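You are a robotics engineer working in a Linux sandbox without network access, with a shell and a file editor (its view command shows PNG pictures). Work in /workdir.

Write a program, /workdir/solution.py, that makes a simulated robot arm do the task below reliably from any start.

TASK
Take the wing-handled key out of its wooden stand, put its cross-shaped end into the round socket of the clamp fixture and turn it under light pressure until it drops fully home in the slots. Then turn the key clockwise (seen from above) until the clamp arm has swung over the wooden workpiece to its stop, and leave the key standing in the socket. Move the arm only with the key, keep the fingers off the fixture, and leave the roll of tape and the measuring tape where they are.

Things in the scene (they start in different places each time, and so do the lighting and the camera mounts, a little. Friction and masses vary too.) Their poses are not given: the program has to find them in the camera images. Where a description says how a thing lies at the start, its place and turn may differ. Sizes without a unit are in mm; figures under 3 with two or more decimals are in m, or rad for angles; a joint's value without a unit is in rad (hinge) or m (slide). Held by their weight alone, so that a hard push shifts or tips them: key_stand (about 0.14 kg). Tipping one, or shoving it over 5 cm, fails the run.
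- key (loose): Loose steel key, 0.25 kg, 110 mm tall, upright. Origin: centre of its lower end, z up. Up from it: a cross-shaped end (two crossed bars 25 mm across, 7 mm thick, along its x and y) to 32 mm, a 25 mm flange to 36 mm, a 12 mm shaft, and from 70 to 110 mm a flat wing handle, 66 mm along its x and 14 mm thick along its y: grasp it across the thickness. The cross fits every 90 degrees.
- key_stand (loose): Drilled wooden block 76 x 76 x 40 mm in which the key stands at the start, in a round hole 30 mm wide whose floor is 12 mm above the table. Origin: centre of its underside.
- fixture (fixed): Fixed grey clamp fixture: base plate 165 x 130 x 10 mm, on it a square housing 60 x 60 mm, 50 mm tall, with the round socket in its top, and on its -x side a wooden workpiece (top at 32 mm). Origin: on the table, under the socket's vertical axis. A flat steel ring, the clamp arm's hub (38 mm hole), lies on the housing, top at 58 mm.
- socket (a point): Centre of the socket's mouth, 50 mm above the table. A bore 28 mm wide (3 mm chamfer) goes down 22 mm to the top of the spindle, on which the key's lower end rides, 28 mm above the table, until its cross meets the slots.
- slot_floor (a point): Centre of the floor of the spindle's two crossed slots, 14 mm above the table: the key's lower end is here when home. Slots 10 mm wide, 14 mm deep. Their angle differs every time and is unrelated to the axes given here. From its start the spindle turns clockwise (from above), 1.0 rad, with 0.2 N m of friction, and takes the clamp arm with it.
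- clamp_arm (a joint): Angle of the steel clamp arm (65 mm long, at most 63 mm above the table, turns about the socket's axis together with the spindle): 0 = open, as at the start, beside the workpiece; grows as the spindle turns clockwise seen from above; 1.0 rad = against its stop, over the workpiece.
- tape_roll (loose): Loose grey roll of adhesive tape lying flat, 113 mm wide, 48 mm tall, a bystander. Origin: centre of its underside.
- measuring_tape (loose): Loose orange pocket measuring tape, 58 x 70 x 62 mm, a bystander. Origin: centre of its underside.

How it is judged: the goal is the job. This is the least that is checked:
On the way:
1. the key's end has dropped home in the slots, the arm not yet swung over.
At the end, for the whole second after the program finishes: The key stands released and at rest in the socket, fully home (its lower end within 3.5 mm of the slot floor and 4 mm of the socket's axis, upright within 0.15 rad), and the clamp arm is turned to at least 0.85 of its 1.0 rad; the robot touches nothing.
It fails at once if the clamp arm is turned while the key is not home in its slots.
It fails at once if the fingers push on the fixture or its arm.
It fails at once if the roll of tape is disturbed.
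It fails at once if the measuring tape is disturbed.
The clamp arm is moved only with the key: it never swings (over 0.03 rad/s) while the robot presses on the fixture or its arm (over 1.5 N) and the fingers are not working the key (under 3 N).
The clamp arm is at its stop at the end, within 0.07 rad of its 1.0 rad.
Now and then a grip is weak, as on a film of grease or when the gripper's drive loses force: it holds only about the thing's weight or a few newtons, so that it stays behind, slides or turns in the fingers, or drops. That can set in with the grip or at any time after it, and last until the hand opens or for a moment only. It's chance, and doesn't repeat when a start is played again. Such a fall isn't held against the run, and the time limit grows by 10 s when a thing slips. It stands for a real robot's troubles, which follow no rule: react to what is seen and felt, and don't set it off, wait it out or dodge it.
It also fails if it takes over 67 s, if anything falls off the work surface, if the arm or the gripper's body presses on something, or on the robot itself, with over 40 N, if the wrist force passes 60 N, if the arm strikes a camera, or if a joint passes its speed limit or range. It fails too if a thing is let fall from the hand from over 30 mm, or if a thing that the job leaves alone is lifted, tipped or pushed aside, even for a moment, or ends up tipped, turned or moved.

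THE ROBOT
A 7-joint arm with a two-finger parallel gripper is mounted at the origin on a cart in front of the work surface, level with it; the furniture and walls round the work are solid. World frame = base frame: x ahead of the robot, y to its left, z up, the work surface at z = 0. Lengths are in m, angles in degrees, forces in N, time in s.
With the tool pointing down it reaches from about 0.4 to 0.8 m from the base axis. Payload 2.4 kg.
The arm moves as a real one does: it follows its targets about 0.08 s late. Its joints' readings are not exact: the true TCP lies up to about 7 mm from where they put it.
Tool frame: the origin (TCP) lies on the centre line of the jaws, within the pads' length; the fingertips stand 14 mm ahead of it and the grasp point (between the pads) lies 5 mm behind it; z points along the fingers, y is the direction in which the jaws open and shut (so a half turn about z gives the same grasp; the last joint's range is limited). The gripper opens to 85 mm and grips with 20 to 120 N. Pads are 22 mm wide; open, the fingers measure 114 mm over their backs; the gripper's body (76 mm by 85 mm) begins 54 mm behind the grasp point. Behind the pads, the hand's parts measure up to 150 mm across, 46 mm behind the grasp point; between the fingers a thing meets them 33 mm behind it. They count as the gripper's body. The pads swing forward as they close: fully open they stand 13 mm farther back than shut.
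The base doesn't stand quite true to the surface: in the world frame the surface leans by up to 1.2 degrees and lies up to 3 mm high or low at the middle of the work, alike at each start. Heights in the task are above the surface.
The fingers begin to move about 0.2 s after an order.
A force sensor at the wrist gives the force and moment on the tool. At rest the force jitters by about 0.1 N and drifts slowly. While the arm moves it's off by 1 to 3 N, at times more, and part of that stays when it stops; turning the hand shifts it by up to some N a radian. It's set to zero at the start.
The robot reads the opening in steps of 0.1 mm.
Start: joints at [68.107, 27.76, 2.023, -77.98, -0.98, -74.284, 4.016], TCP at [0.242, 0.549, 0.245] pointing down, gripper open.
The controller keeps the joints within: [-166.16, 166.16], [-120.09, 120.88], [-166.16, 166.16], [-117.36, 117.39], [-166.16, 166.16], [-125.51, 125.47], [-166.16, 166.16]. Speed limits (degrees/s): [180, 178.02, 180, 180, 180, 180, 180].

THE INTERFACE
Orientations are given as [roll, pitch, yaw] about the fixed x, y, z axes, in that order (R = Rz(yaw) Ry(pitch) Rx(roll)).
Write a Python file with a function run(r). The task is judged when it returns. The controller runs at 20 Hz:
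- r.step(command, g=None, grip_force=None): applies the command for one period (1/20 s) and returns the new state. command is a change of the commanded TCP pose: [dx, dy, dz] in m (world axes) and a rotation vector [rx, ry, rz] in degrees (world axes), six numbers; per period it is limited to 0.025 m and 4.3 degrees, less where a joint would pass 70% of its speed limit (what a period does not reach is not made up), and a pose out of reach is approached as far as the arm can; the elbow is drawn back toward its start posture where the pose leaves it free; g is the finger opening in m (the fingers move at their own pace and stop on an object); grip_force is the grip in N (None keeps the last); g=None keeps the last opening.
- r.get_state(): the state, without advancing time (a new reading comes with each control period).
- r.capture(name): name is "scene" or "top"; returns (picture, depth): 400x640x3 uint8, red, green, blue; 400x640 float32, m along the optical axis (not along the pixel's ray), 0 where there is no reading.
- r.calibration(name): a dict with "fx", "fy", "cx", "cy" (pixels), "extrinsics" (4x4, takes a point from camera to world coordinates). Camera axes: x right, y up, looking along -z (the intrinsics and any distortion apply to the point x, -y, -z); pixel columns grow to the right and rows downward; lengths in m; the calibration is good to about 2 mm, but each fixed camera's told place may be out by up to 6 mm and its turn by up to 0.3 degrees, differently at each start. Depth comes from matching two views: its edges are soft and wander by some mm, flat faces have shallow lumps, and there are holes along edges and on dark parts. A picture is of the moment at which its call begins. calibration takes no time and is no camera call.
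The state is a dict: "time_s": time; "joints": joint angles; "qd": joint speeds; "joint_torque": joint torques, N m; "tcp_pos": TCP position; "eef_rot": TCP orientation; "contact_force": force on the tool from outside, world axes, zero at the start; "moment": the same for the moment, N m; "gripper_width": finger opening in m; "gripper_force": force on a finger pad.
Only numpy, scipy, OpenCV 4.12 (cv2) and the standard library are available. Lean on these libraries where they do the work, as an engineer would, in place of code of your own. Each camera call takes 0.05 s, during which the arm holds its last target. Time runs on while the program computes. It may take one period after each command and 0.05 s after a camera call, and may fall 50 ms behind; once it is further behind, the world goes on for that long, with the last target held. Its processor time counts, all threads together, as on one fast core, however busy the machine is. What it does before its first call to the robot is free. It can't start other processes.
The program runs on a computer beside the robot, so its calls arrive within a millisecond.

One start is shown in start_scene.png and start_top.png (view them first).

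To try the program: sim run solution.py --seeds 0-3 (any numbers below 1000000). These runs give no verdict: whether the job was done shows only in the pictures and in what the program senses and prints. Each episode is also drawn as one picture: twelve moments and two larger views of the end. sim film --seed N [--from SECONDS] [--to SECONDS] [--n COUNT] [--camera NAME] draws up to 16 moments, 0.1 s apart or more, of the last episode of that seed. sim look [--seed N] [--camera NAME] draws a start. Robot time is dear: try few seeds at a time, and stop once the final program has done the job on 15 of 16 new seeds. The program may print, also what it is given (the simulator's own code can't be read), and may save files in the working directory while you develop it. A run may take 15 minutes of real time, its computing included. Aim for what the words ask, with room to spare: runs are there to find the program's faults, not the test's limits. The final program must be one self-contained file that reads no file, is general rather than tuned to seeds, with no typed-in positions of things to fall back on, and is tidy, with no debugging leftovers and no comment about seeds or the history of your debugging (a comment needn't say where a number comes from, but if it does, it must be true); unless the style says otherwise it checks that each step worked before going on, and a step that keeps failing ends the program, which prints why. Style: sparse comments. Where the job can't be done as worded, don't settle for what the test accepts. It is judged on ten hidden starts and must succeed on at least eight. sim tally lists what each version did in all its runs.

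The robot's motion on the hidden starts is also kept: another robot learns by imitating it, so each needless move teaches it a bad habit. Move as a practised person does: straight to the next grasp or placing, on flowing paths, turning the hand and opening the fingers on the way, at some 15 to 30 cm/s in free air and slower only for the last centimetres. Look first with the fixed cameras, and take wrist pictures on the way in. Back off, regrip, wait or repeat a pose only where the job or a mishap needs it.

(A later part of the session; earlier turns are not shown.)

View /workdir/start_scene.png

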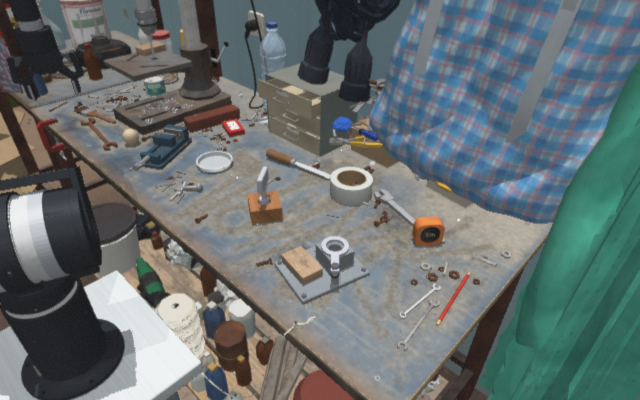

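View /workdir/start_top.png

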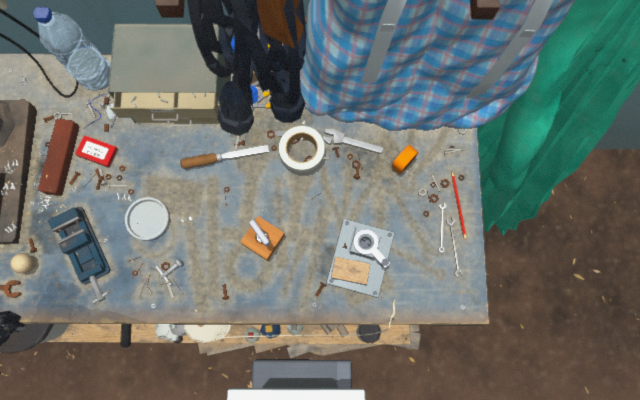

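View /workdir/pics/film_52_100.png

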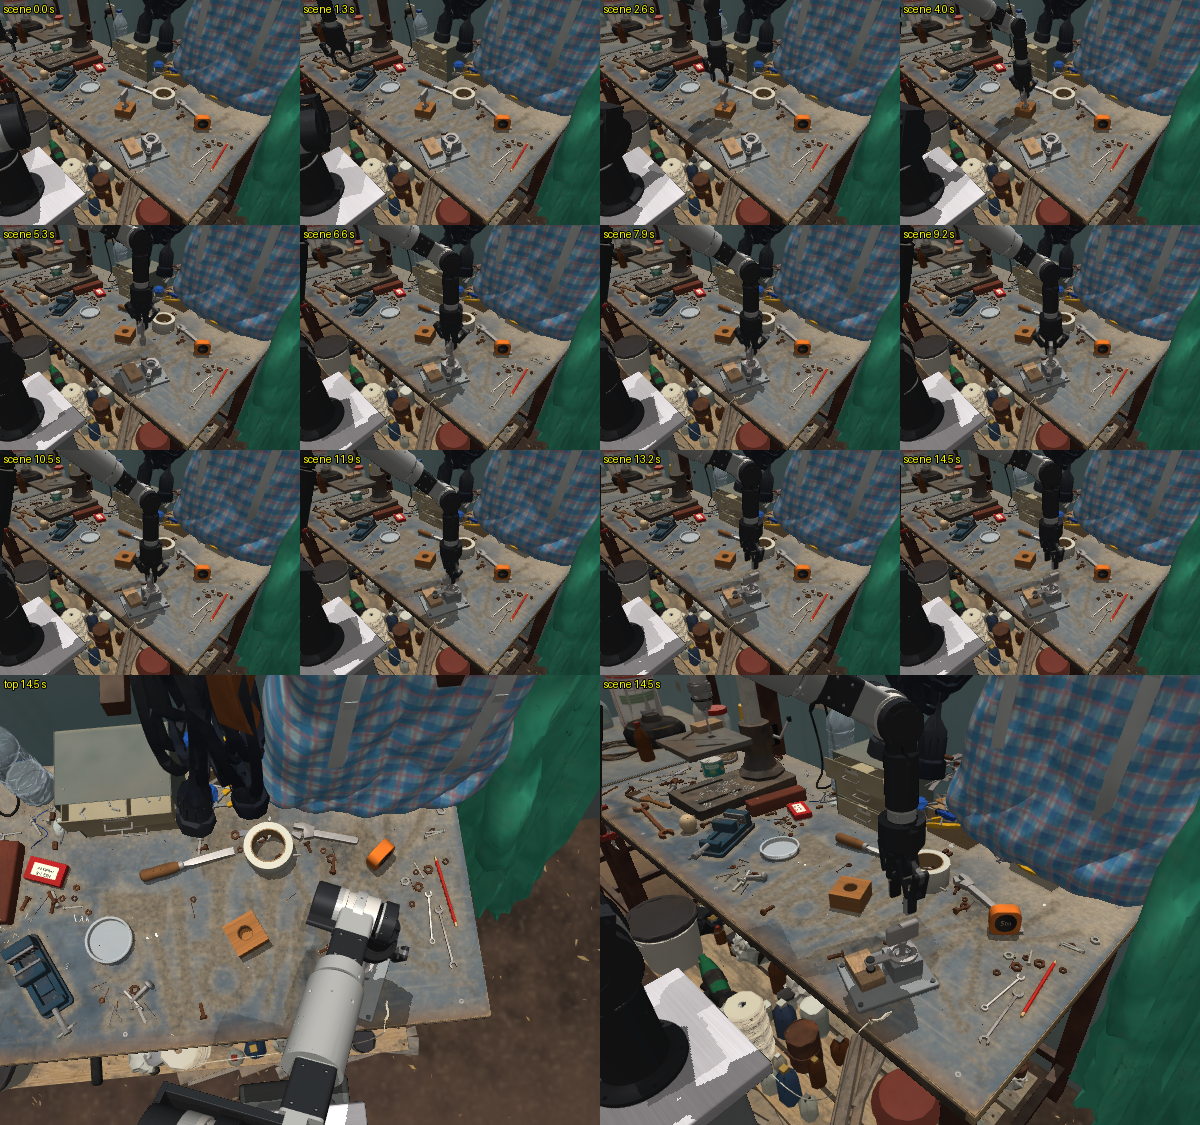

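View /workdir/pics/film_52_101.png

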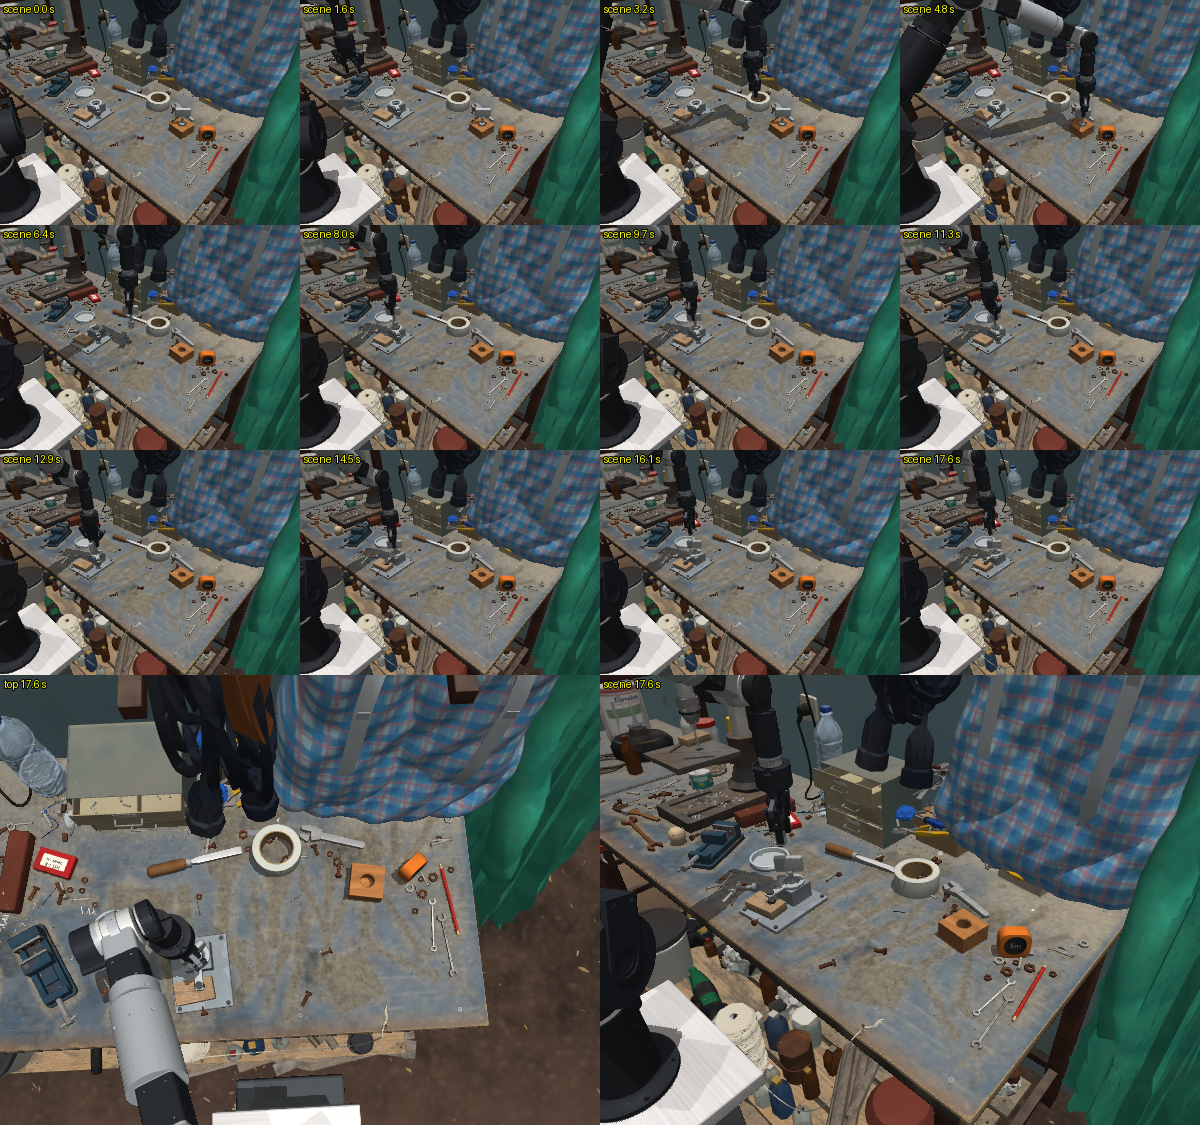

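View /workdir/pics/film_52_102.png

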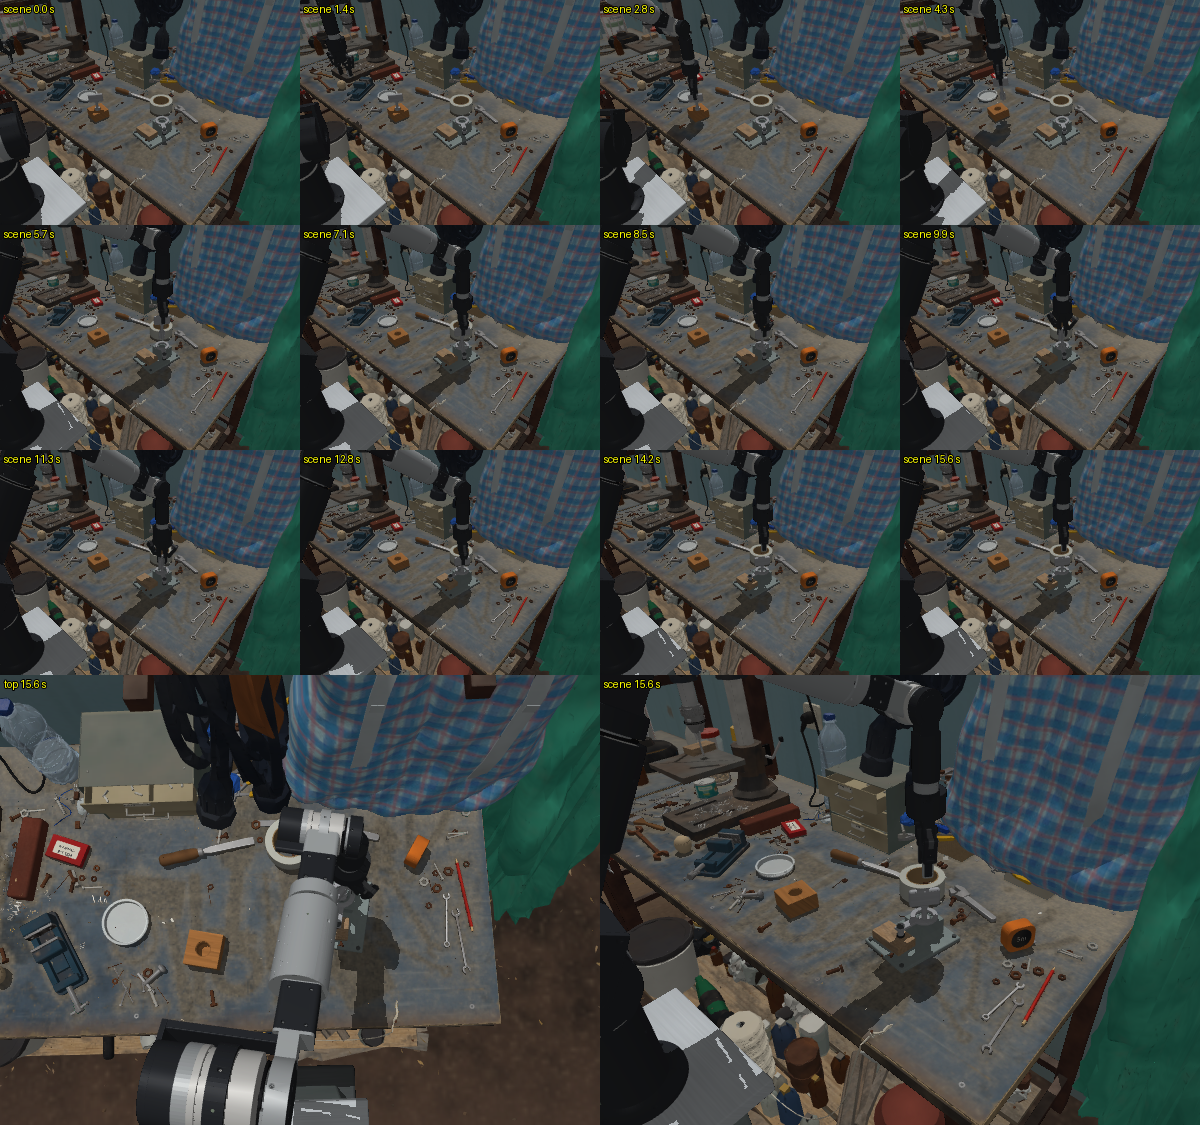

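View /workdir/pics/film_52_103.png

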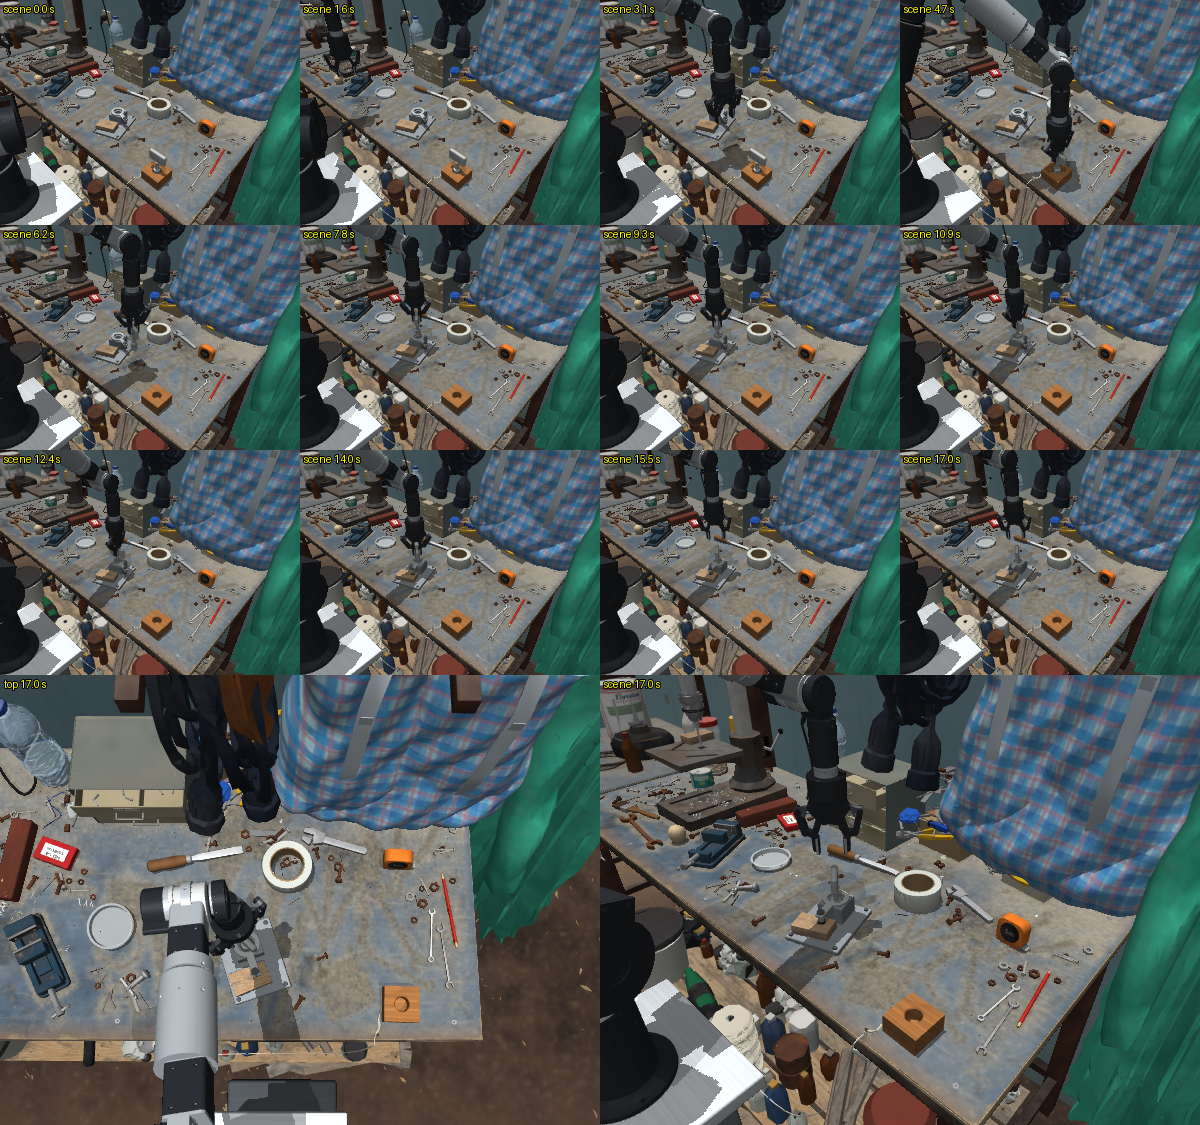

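```bash
cd /workdir && sim run solution.py --seeds 104-107
```

```text
seed 104: ran (14.97 s, 0.38 s of it while the program computed)
  peaks (forces smoothed over 0.04 s; joint_speed as a share of its limit): {'wrist_N': 10.94, 'joint_speed': 0.23}
  printed:
    Done: the key stands home in the socket and the clamp arm is at its stop.
seed 105: ran (13.91 s, 0.36 s of it while the program computed)
  peaks (forces smoothed over 0.04 s; joint_speed as a share of its limit): {'wrist_N': 11.99, 'joint_speed': 0.23}
  printed:
    Done: the key stands home in the socket and the clamp arm is at its stop.
seed 106: ran (16.27 s, 0.27 s of it while the program computed)
  peaks (forces smoothed over 0.04 s; joint_speed as a share of its limit): {'wrist_N': 14.0, 'joint_speed': 0.37}
  printed:
    Done: the key stands home in the socket and the clamp arm is at its stop.
seed 107: ran (14.39 s, 0.29 s of it while the program computed)
  peaks (forces smoothed over 0.04 s; joint_speed as a share of its limit): {'wrist_N': 11.53, 'joint_speed': 0.24}
  printed:
    Done: the key stands home in the socket and the clamp arm is at its stop.
seed 104 drawn, picture: /workdir/pics/film_56_104.png
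seed 105 drawn, picture: /workdir/pics/film_56_105.png
seed 106 drawn, picture: /workdir/pics/film_56_106.png
seed 107 drawn, picture: /workdir/pics/film_56_107.png
4 run
```

```bash
cd /workdir && cat > ends.py <<'E'
import sys,cv2,numpy as np,glob
ims=[cv2.imread(sorted(glob.glob(f'pics/film_*_{s}.png'))[-1]) for s in sys.argv[1:]]
rows=[]
for im,s in zip(ims,sys.argv[1:]):
    first=cv2.resize(im[:225,:300],(600,450),interpolation=cv2.INTER_CUBIC)
    r=np.hstack([first,im[675:,600:],im[675:,:600]])[100:420].copy()
    cv2.putText(r,s,(5,25),0,0.8,(0,255,255),2); rows.append(r)
cv2.imwrite('ends.png',np.vstack(rows))
E
python3 ends.py 104 105 106 107
```

View /workdir/ends.png

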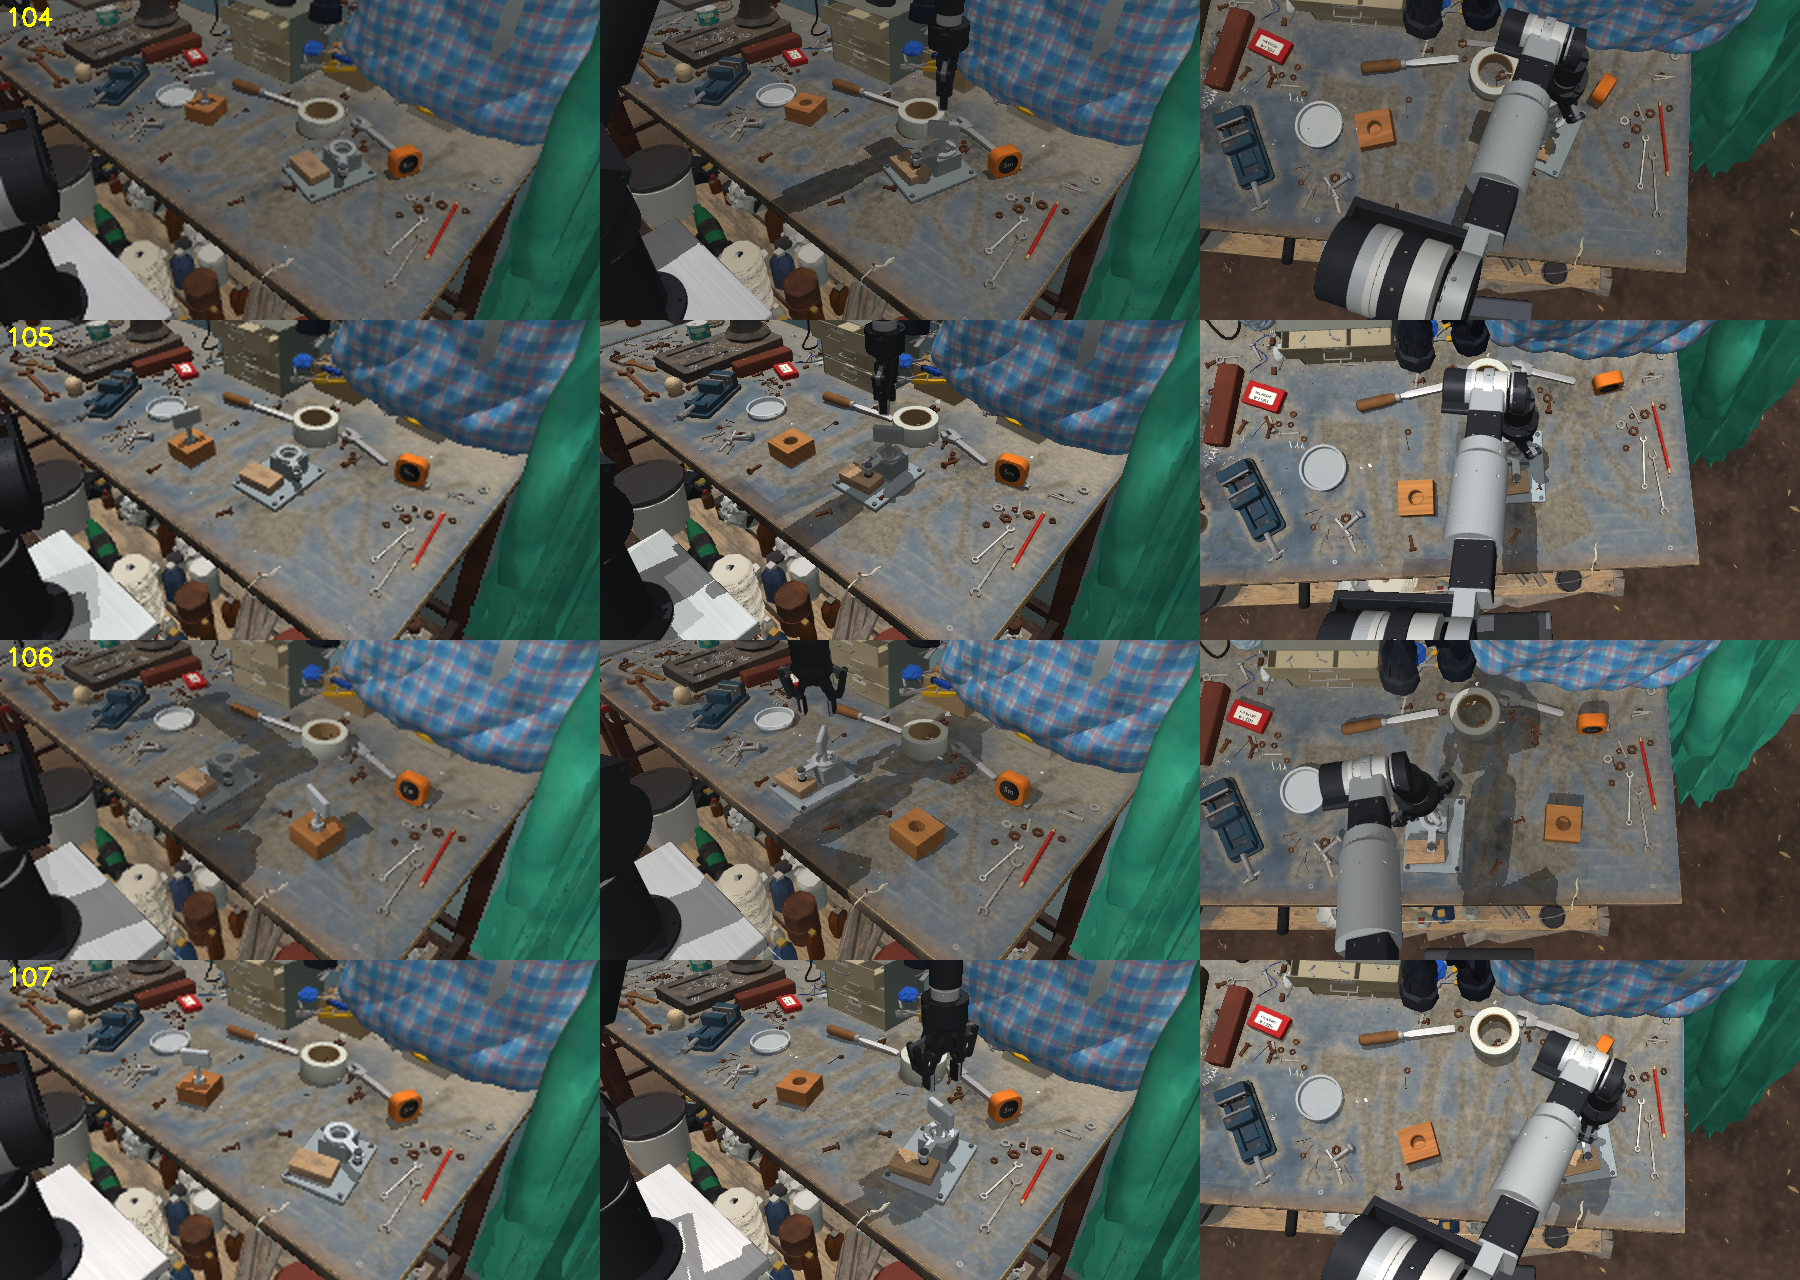

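```bash
cd /workdir && sim run solution.py --seeds 108-111 && python3 ends.py 108 109 110 111
```

View /workdir/ends.png

```text
seed 108: ran (13.18 s, 0.38 s of it while the program computed)
  peaks (forces smoothed over 0.04 s; joint_speed as a share of its limit): {'wrist_N': 12.85, 'joint_speed': 0.23}
  printed:
    Done: the key stands home in the socket and the clamp arm is at its stop.
seed 109: ran (14.84 s, 0.34 s of it while the program computed)
  peaks (forces smoothed over 0.04 s; joint_speed as a share of its limit): {'wrist_N': 12.01, 'joint_speed': 0.23}
  printed:
    Done: the key stands home in the socket and the clamp arm is at its stop.
seed 110: ran (15.63 s, 0.38 s of it while the program computed)
  peaks (forces smoothed over 0.04 s; joint_speed as a share of its limit): {'wrist_N': 15.0, 'joint_speed': 0.24}
  printed:
    Done: the key stands home in the socket and the clamp arm is at its stop.
seed 111: ran (16.35 s, 0.3 s of it while the program computed)
  peaks (forces smoothed over 0.04 s; joint_speed as a share of its limit): {'wrist_N': 8.08, 'joint_speed': 0.24}
  printed:
    Done: the key stands home in the socket and the clamp arm is at its stop.
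seed 108 drawn, picture: /workdir/pics/film_60_108.png
seed 109 drawn, picture: /workdir/pics/film_60_109.png
seed 110 drawn, picture: /workdir/pics/film_60_110.png
seed 111 drawn, picture: /workdir/pics/film_60_111.png
4 run
```

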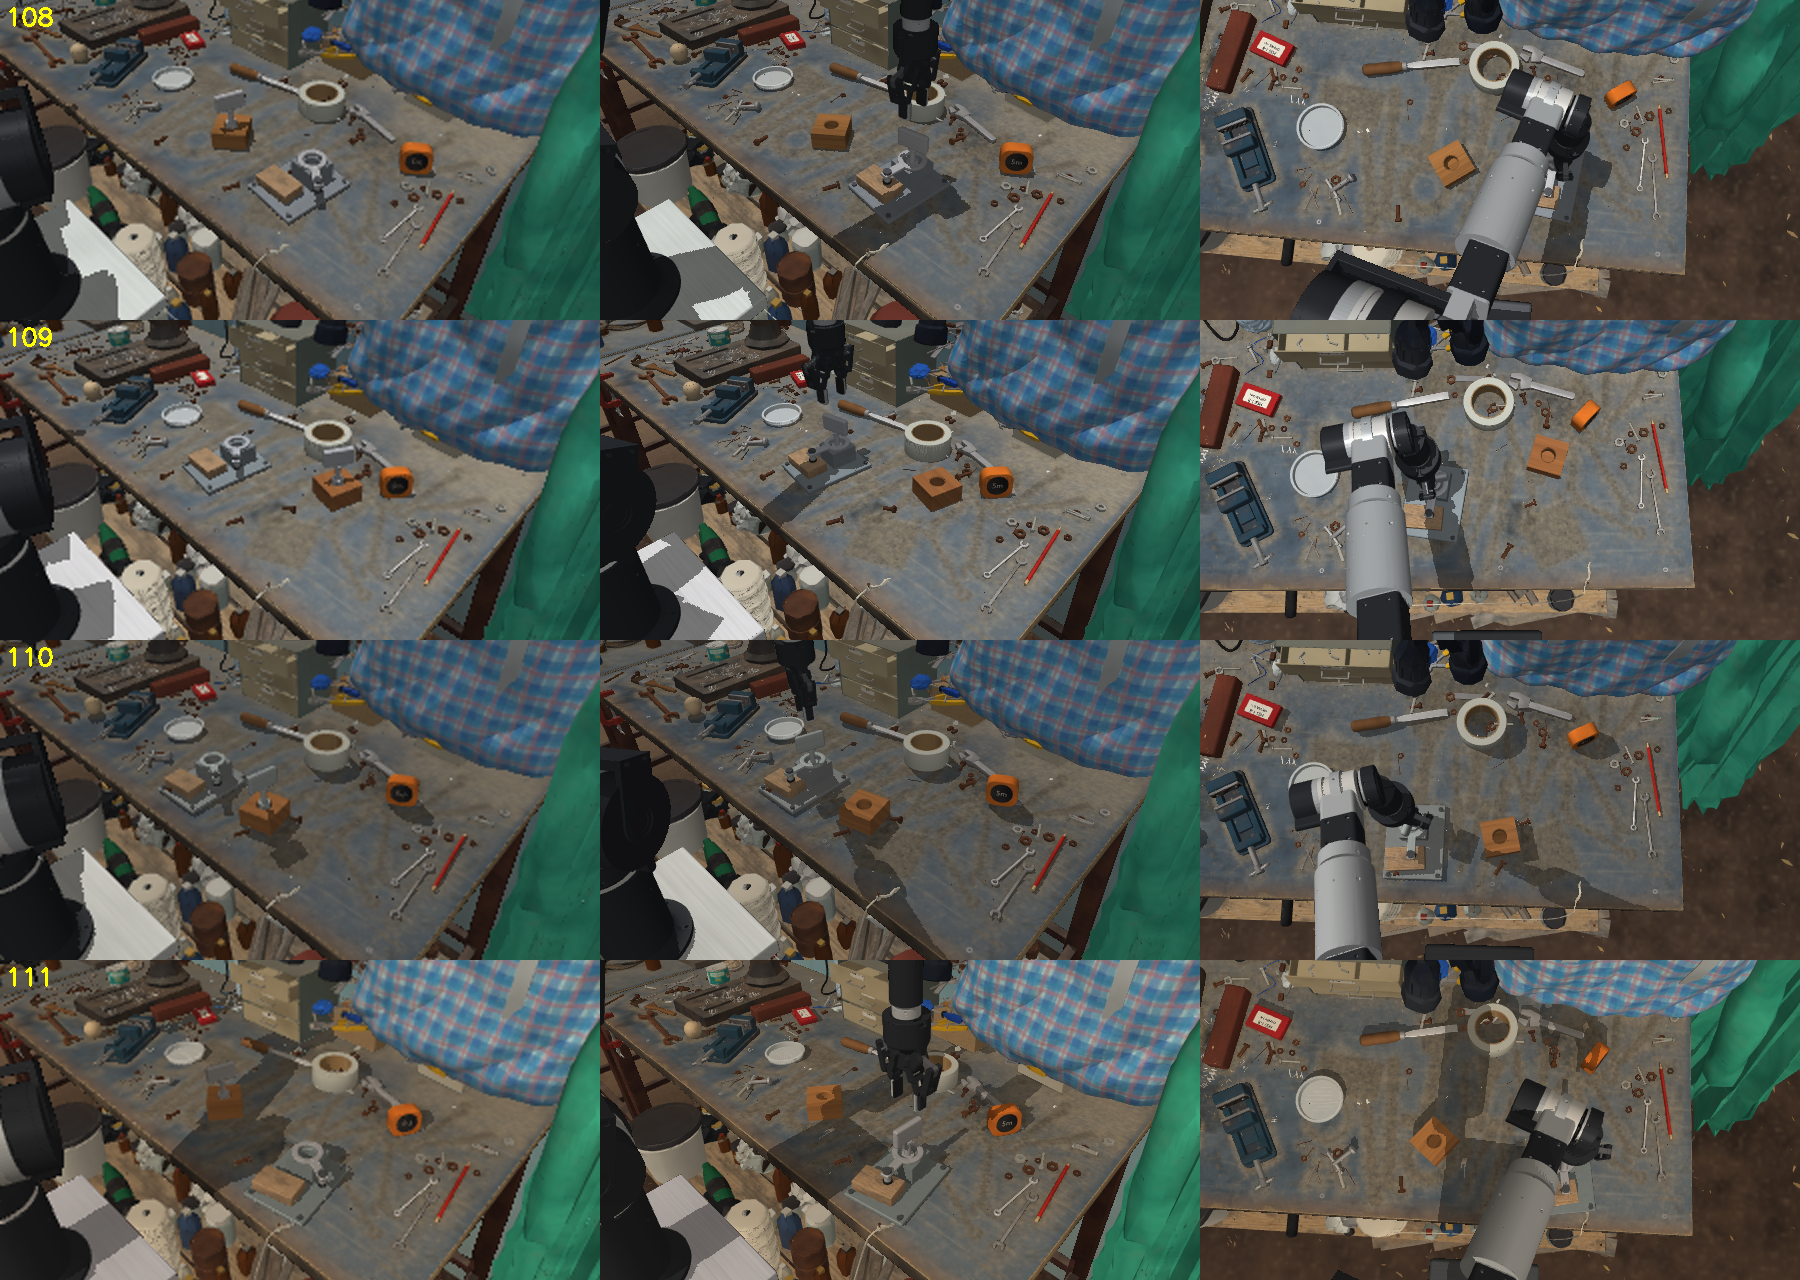

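```bash
cd /workdir && sim run solution.py --seeds 112-115 && python3 ends.py 112 113 114 115; sim tally | tail -4
```

View /workdir/ends.png

```text
seed 112: ran (15.52 s, 0.38 s of it while the program computed)
  peaks (forces smoothed over 0.04 s; joint_speed as a share of its limit): {'wrist_N': 15.25, 'joint_speed': 0.23}
  printed:
    Done: the key stands home in the socket and the clamp arm is at its stop.
seed 113: ran (16.91 s, 0.31 s of it while the program computed)
  peaks (forces smoothed over 0.04 s; joint_speed as a share of its limit): {'wrist_N': 10.88, 'joint_speed': 0.23}
  printed:
    Done: the key stands home in the socket and the clamp arm is at its stop.
seed 114: ran (14.07 s, 0.37 s of it while the program computed)
  peaks (forces smoothed over 0.04 s; joint_speed as a share of its limit): {'wrist_N': 10.42, 'joint_speed': 0.25}
  printed:
    Done: the key stands home in the socket and the clamp arm is at its stop.
seed 115: ran (18.31 s, 0.36 s of it while the program computed)
  peaks (forces smoothed over 0.04 s; joint_speed as a share of its limit): {'wrist_N': 11.22, 'joint_speed': 0.24}
  printed:
    Done: the key stands home in the socket and the clamp arm is at its stop.
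seed 112 drawn, picture: /workdir/pics/film_64_112.png
seed 113 drawn, picture: /workdir/pics/film_64_113.png
seed 114 drawn, picture: /workdir/pics/film_64_114.png
seed 115 drawn, picture: /workdir/pics/film_64_115.png
4 run
version 16, devF.py: 1 runs, on seeds 23; peak wrist force 10 N, highest fall 0 mm, largest shift of a thing to be left alone 0 mm
version 17, devF.py: 1 runs, on seeds 23; peak wrist force 9 N, highest fall 0 mm, largest shift of a thing to be left alone 0 mm
version 18, devC.py: 1 runs, on seeds 24; peak wrist force 10 N, highest fall 0 mm, largest shift of a thing to be left alone 0 mm
version 19, solution.py as it stands: 16 runs, on seeds 100-115; peak wrist force 15 N, highest fall 0 mm, largest shift of a thing to be left alone 4 mm
```

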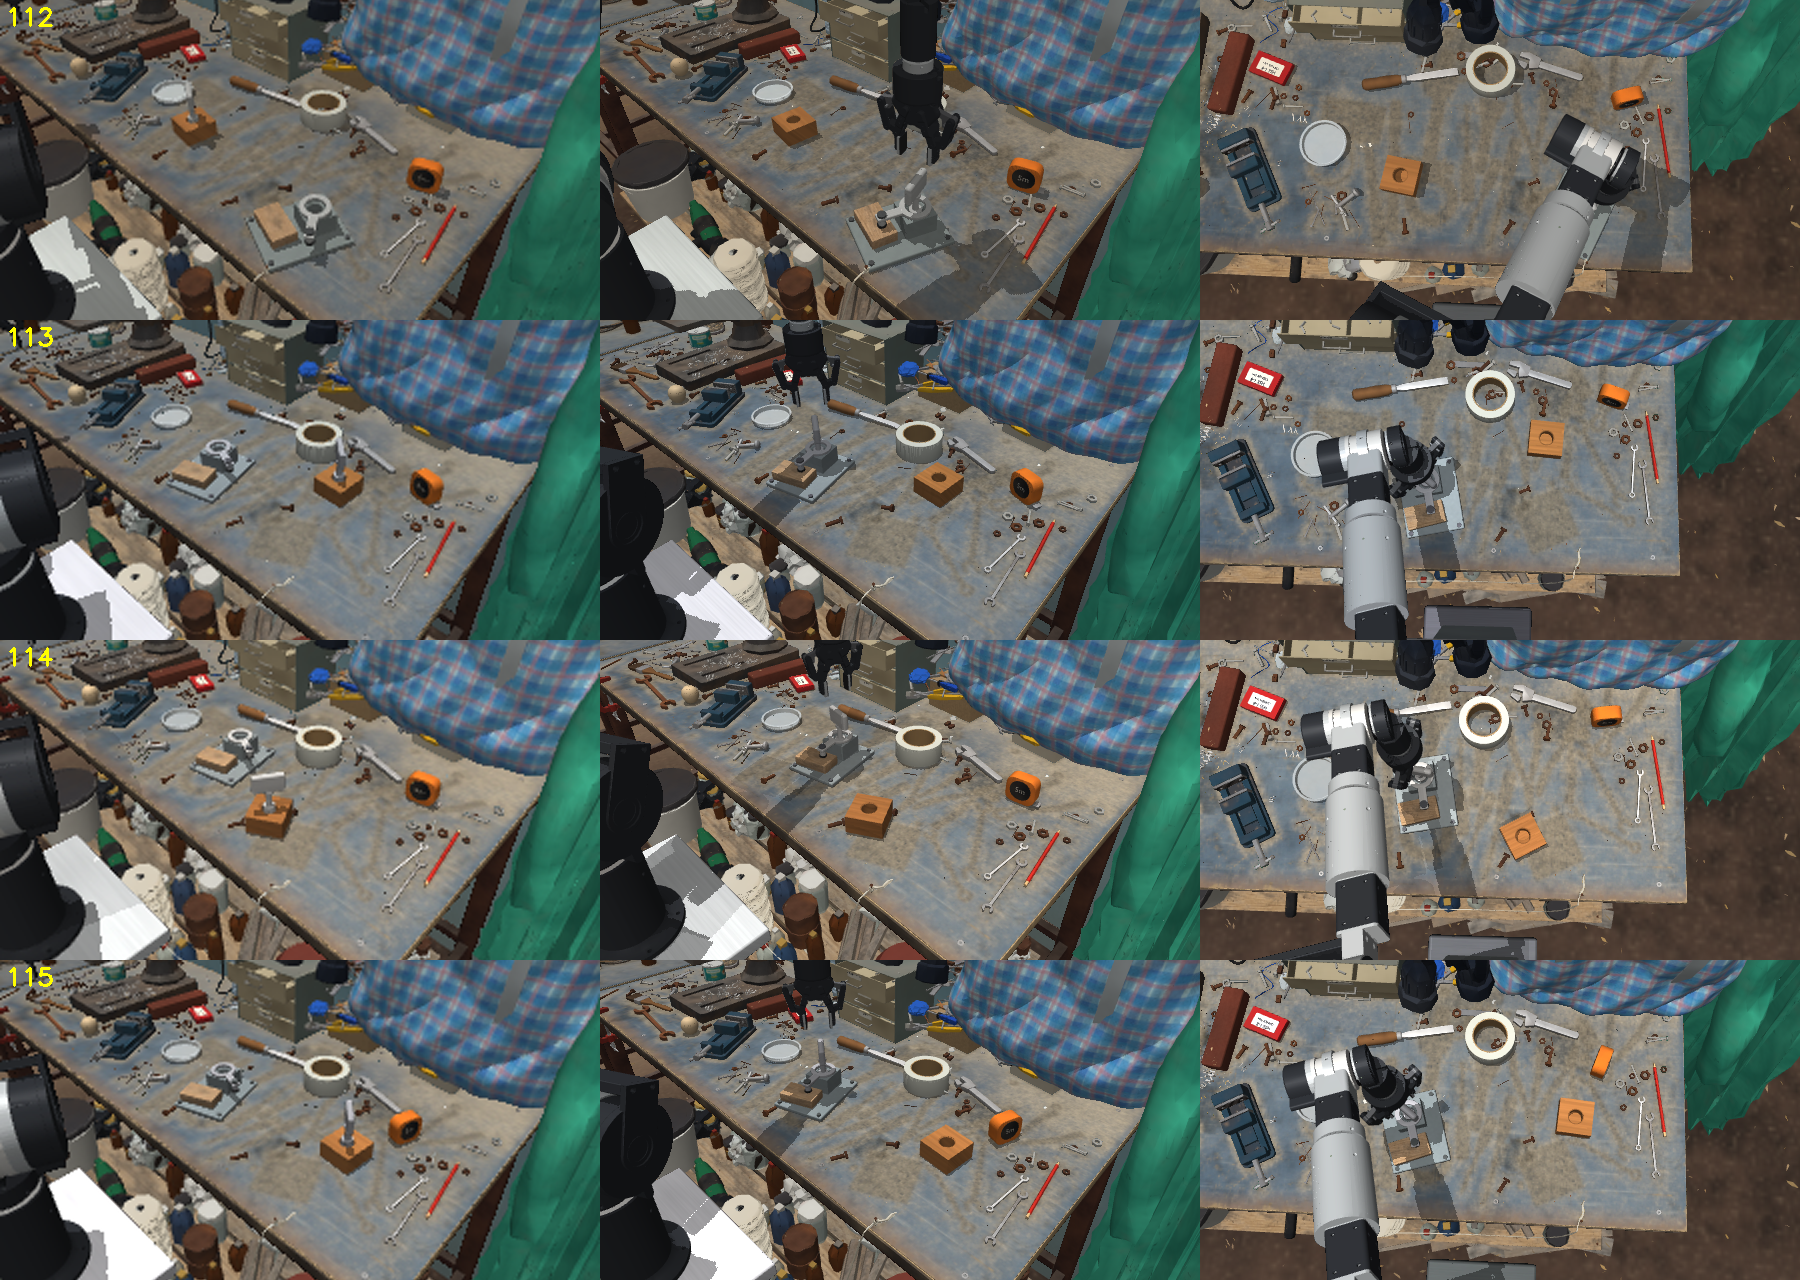

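```bash
cd /workdir && sim tally --help 2>&1 | head -20; sim film --help 2>&1 | head -20; cat > shift.py <<'E'
import cv2,numpy as np,glob
rows=[]
for s in range(100,116):
    im=cv2.imread(sorted(glob.glob(f'pics/film_*_{s}.png'))[-1])
    a,b=im[:225,:300],im[450:675,900:1200]
    d=np.clip(128+2*(b.astype(int)-a.astype(int)),0,255).astype(np.uint8)[75:195,70:240]
    d=cv2.resize(d,None,fx=2.6,fy=2.6,interpolation=cv2.INTER_CUBIC); cv2.putText(d,str(s),(5,20),0,0.7,(0,255,255),2); rows.append(d)
cv2.imwrite('shift.png',np.vstack([np.hstack(rows[i:i+4]) for i in range(0,16,4)]))
E
python3 shift.py
```

View /workdir/shift.png

```text
usage: sim tally [-h] [program]

positional arguments:
  program

options:
  -h, --help  show this help message and exit
usage: sim film [-h] [--seed SEED] [--from START] [--to STOP] [--n N]
                [--camera CAMERA]

options:
  -h, --help       show this help message and exit
  --seed SEED
  --from START
  --to STOP
  --n N
  --camera CAMERA
```

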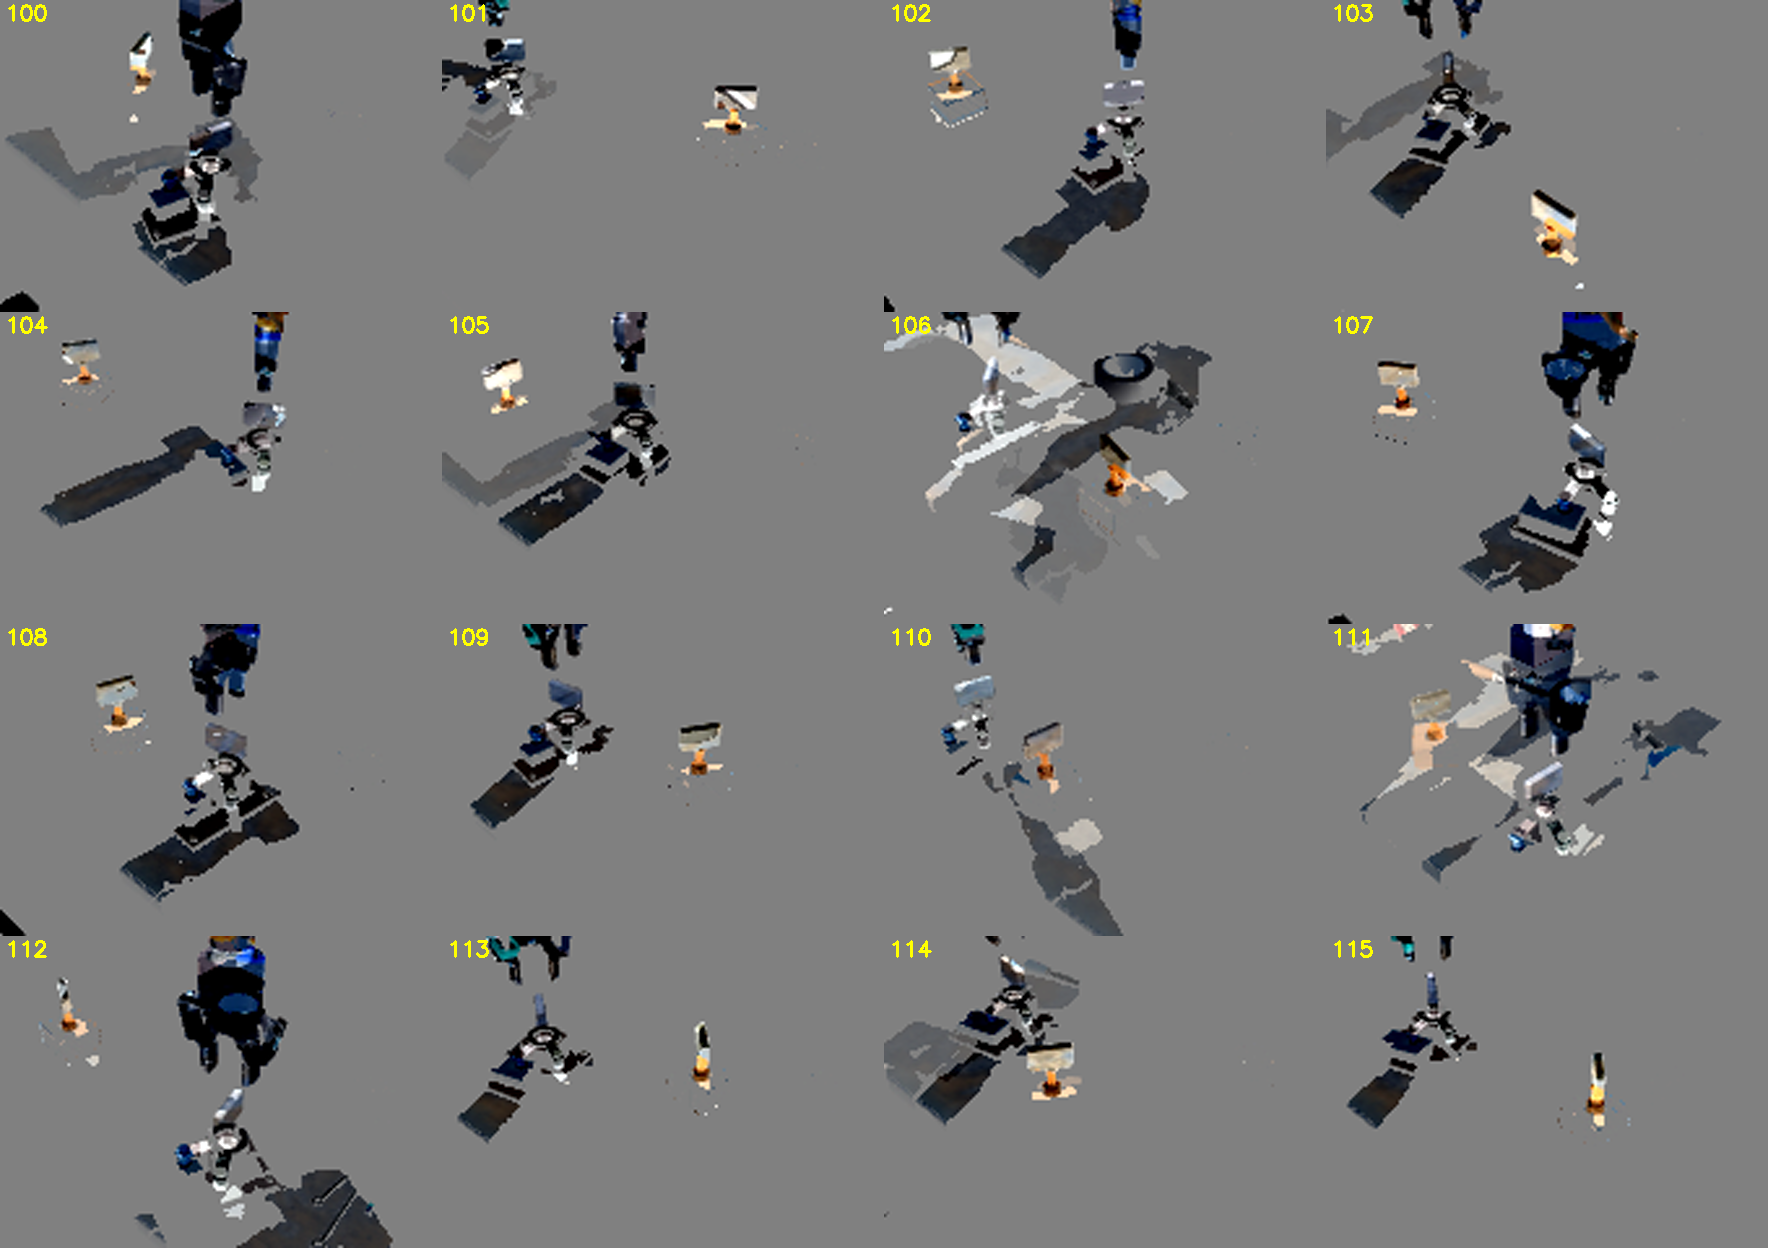

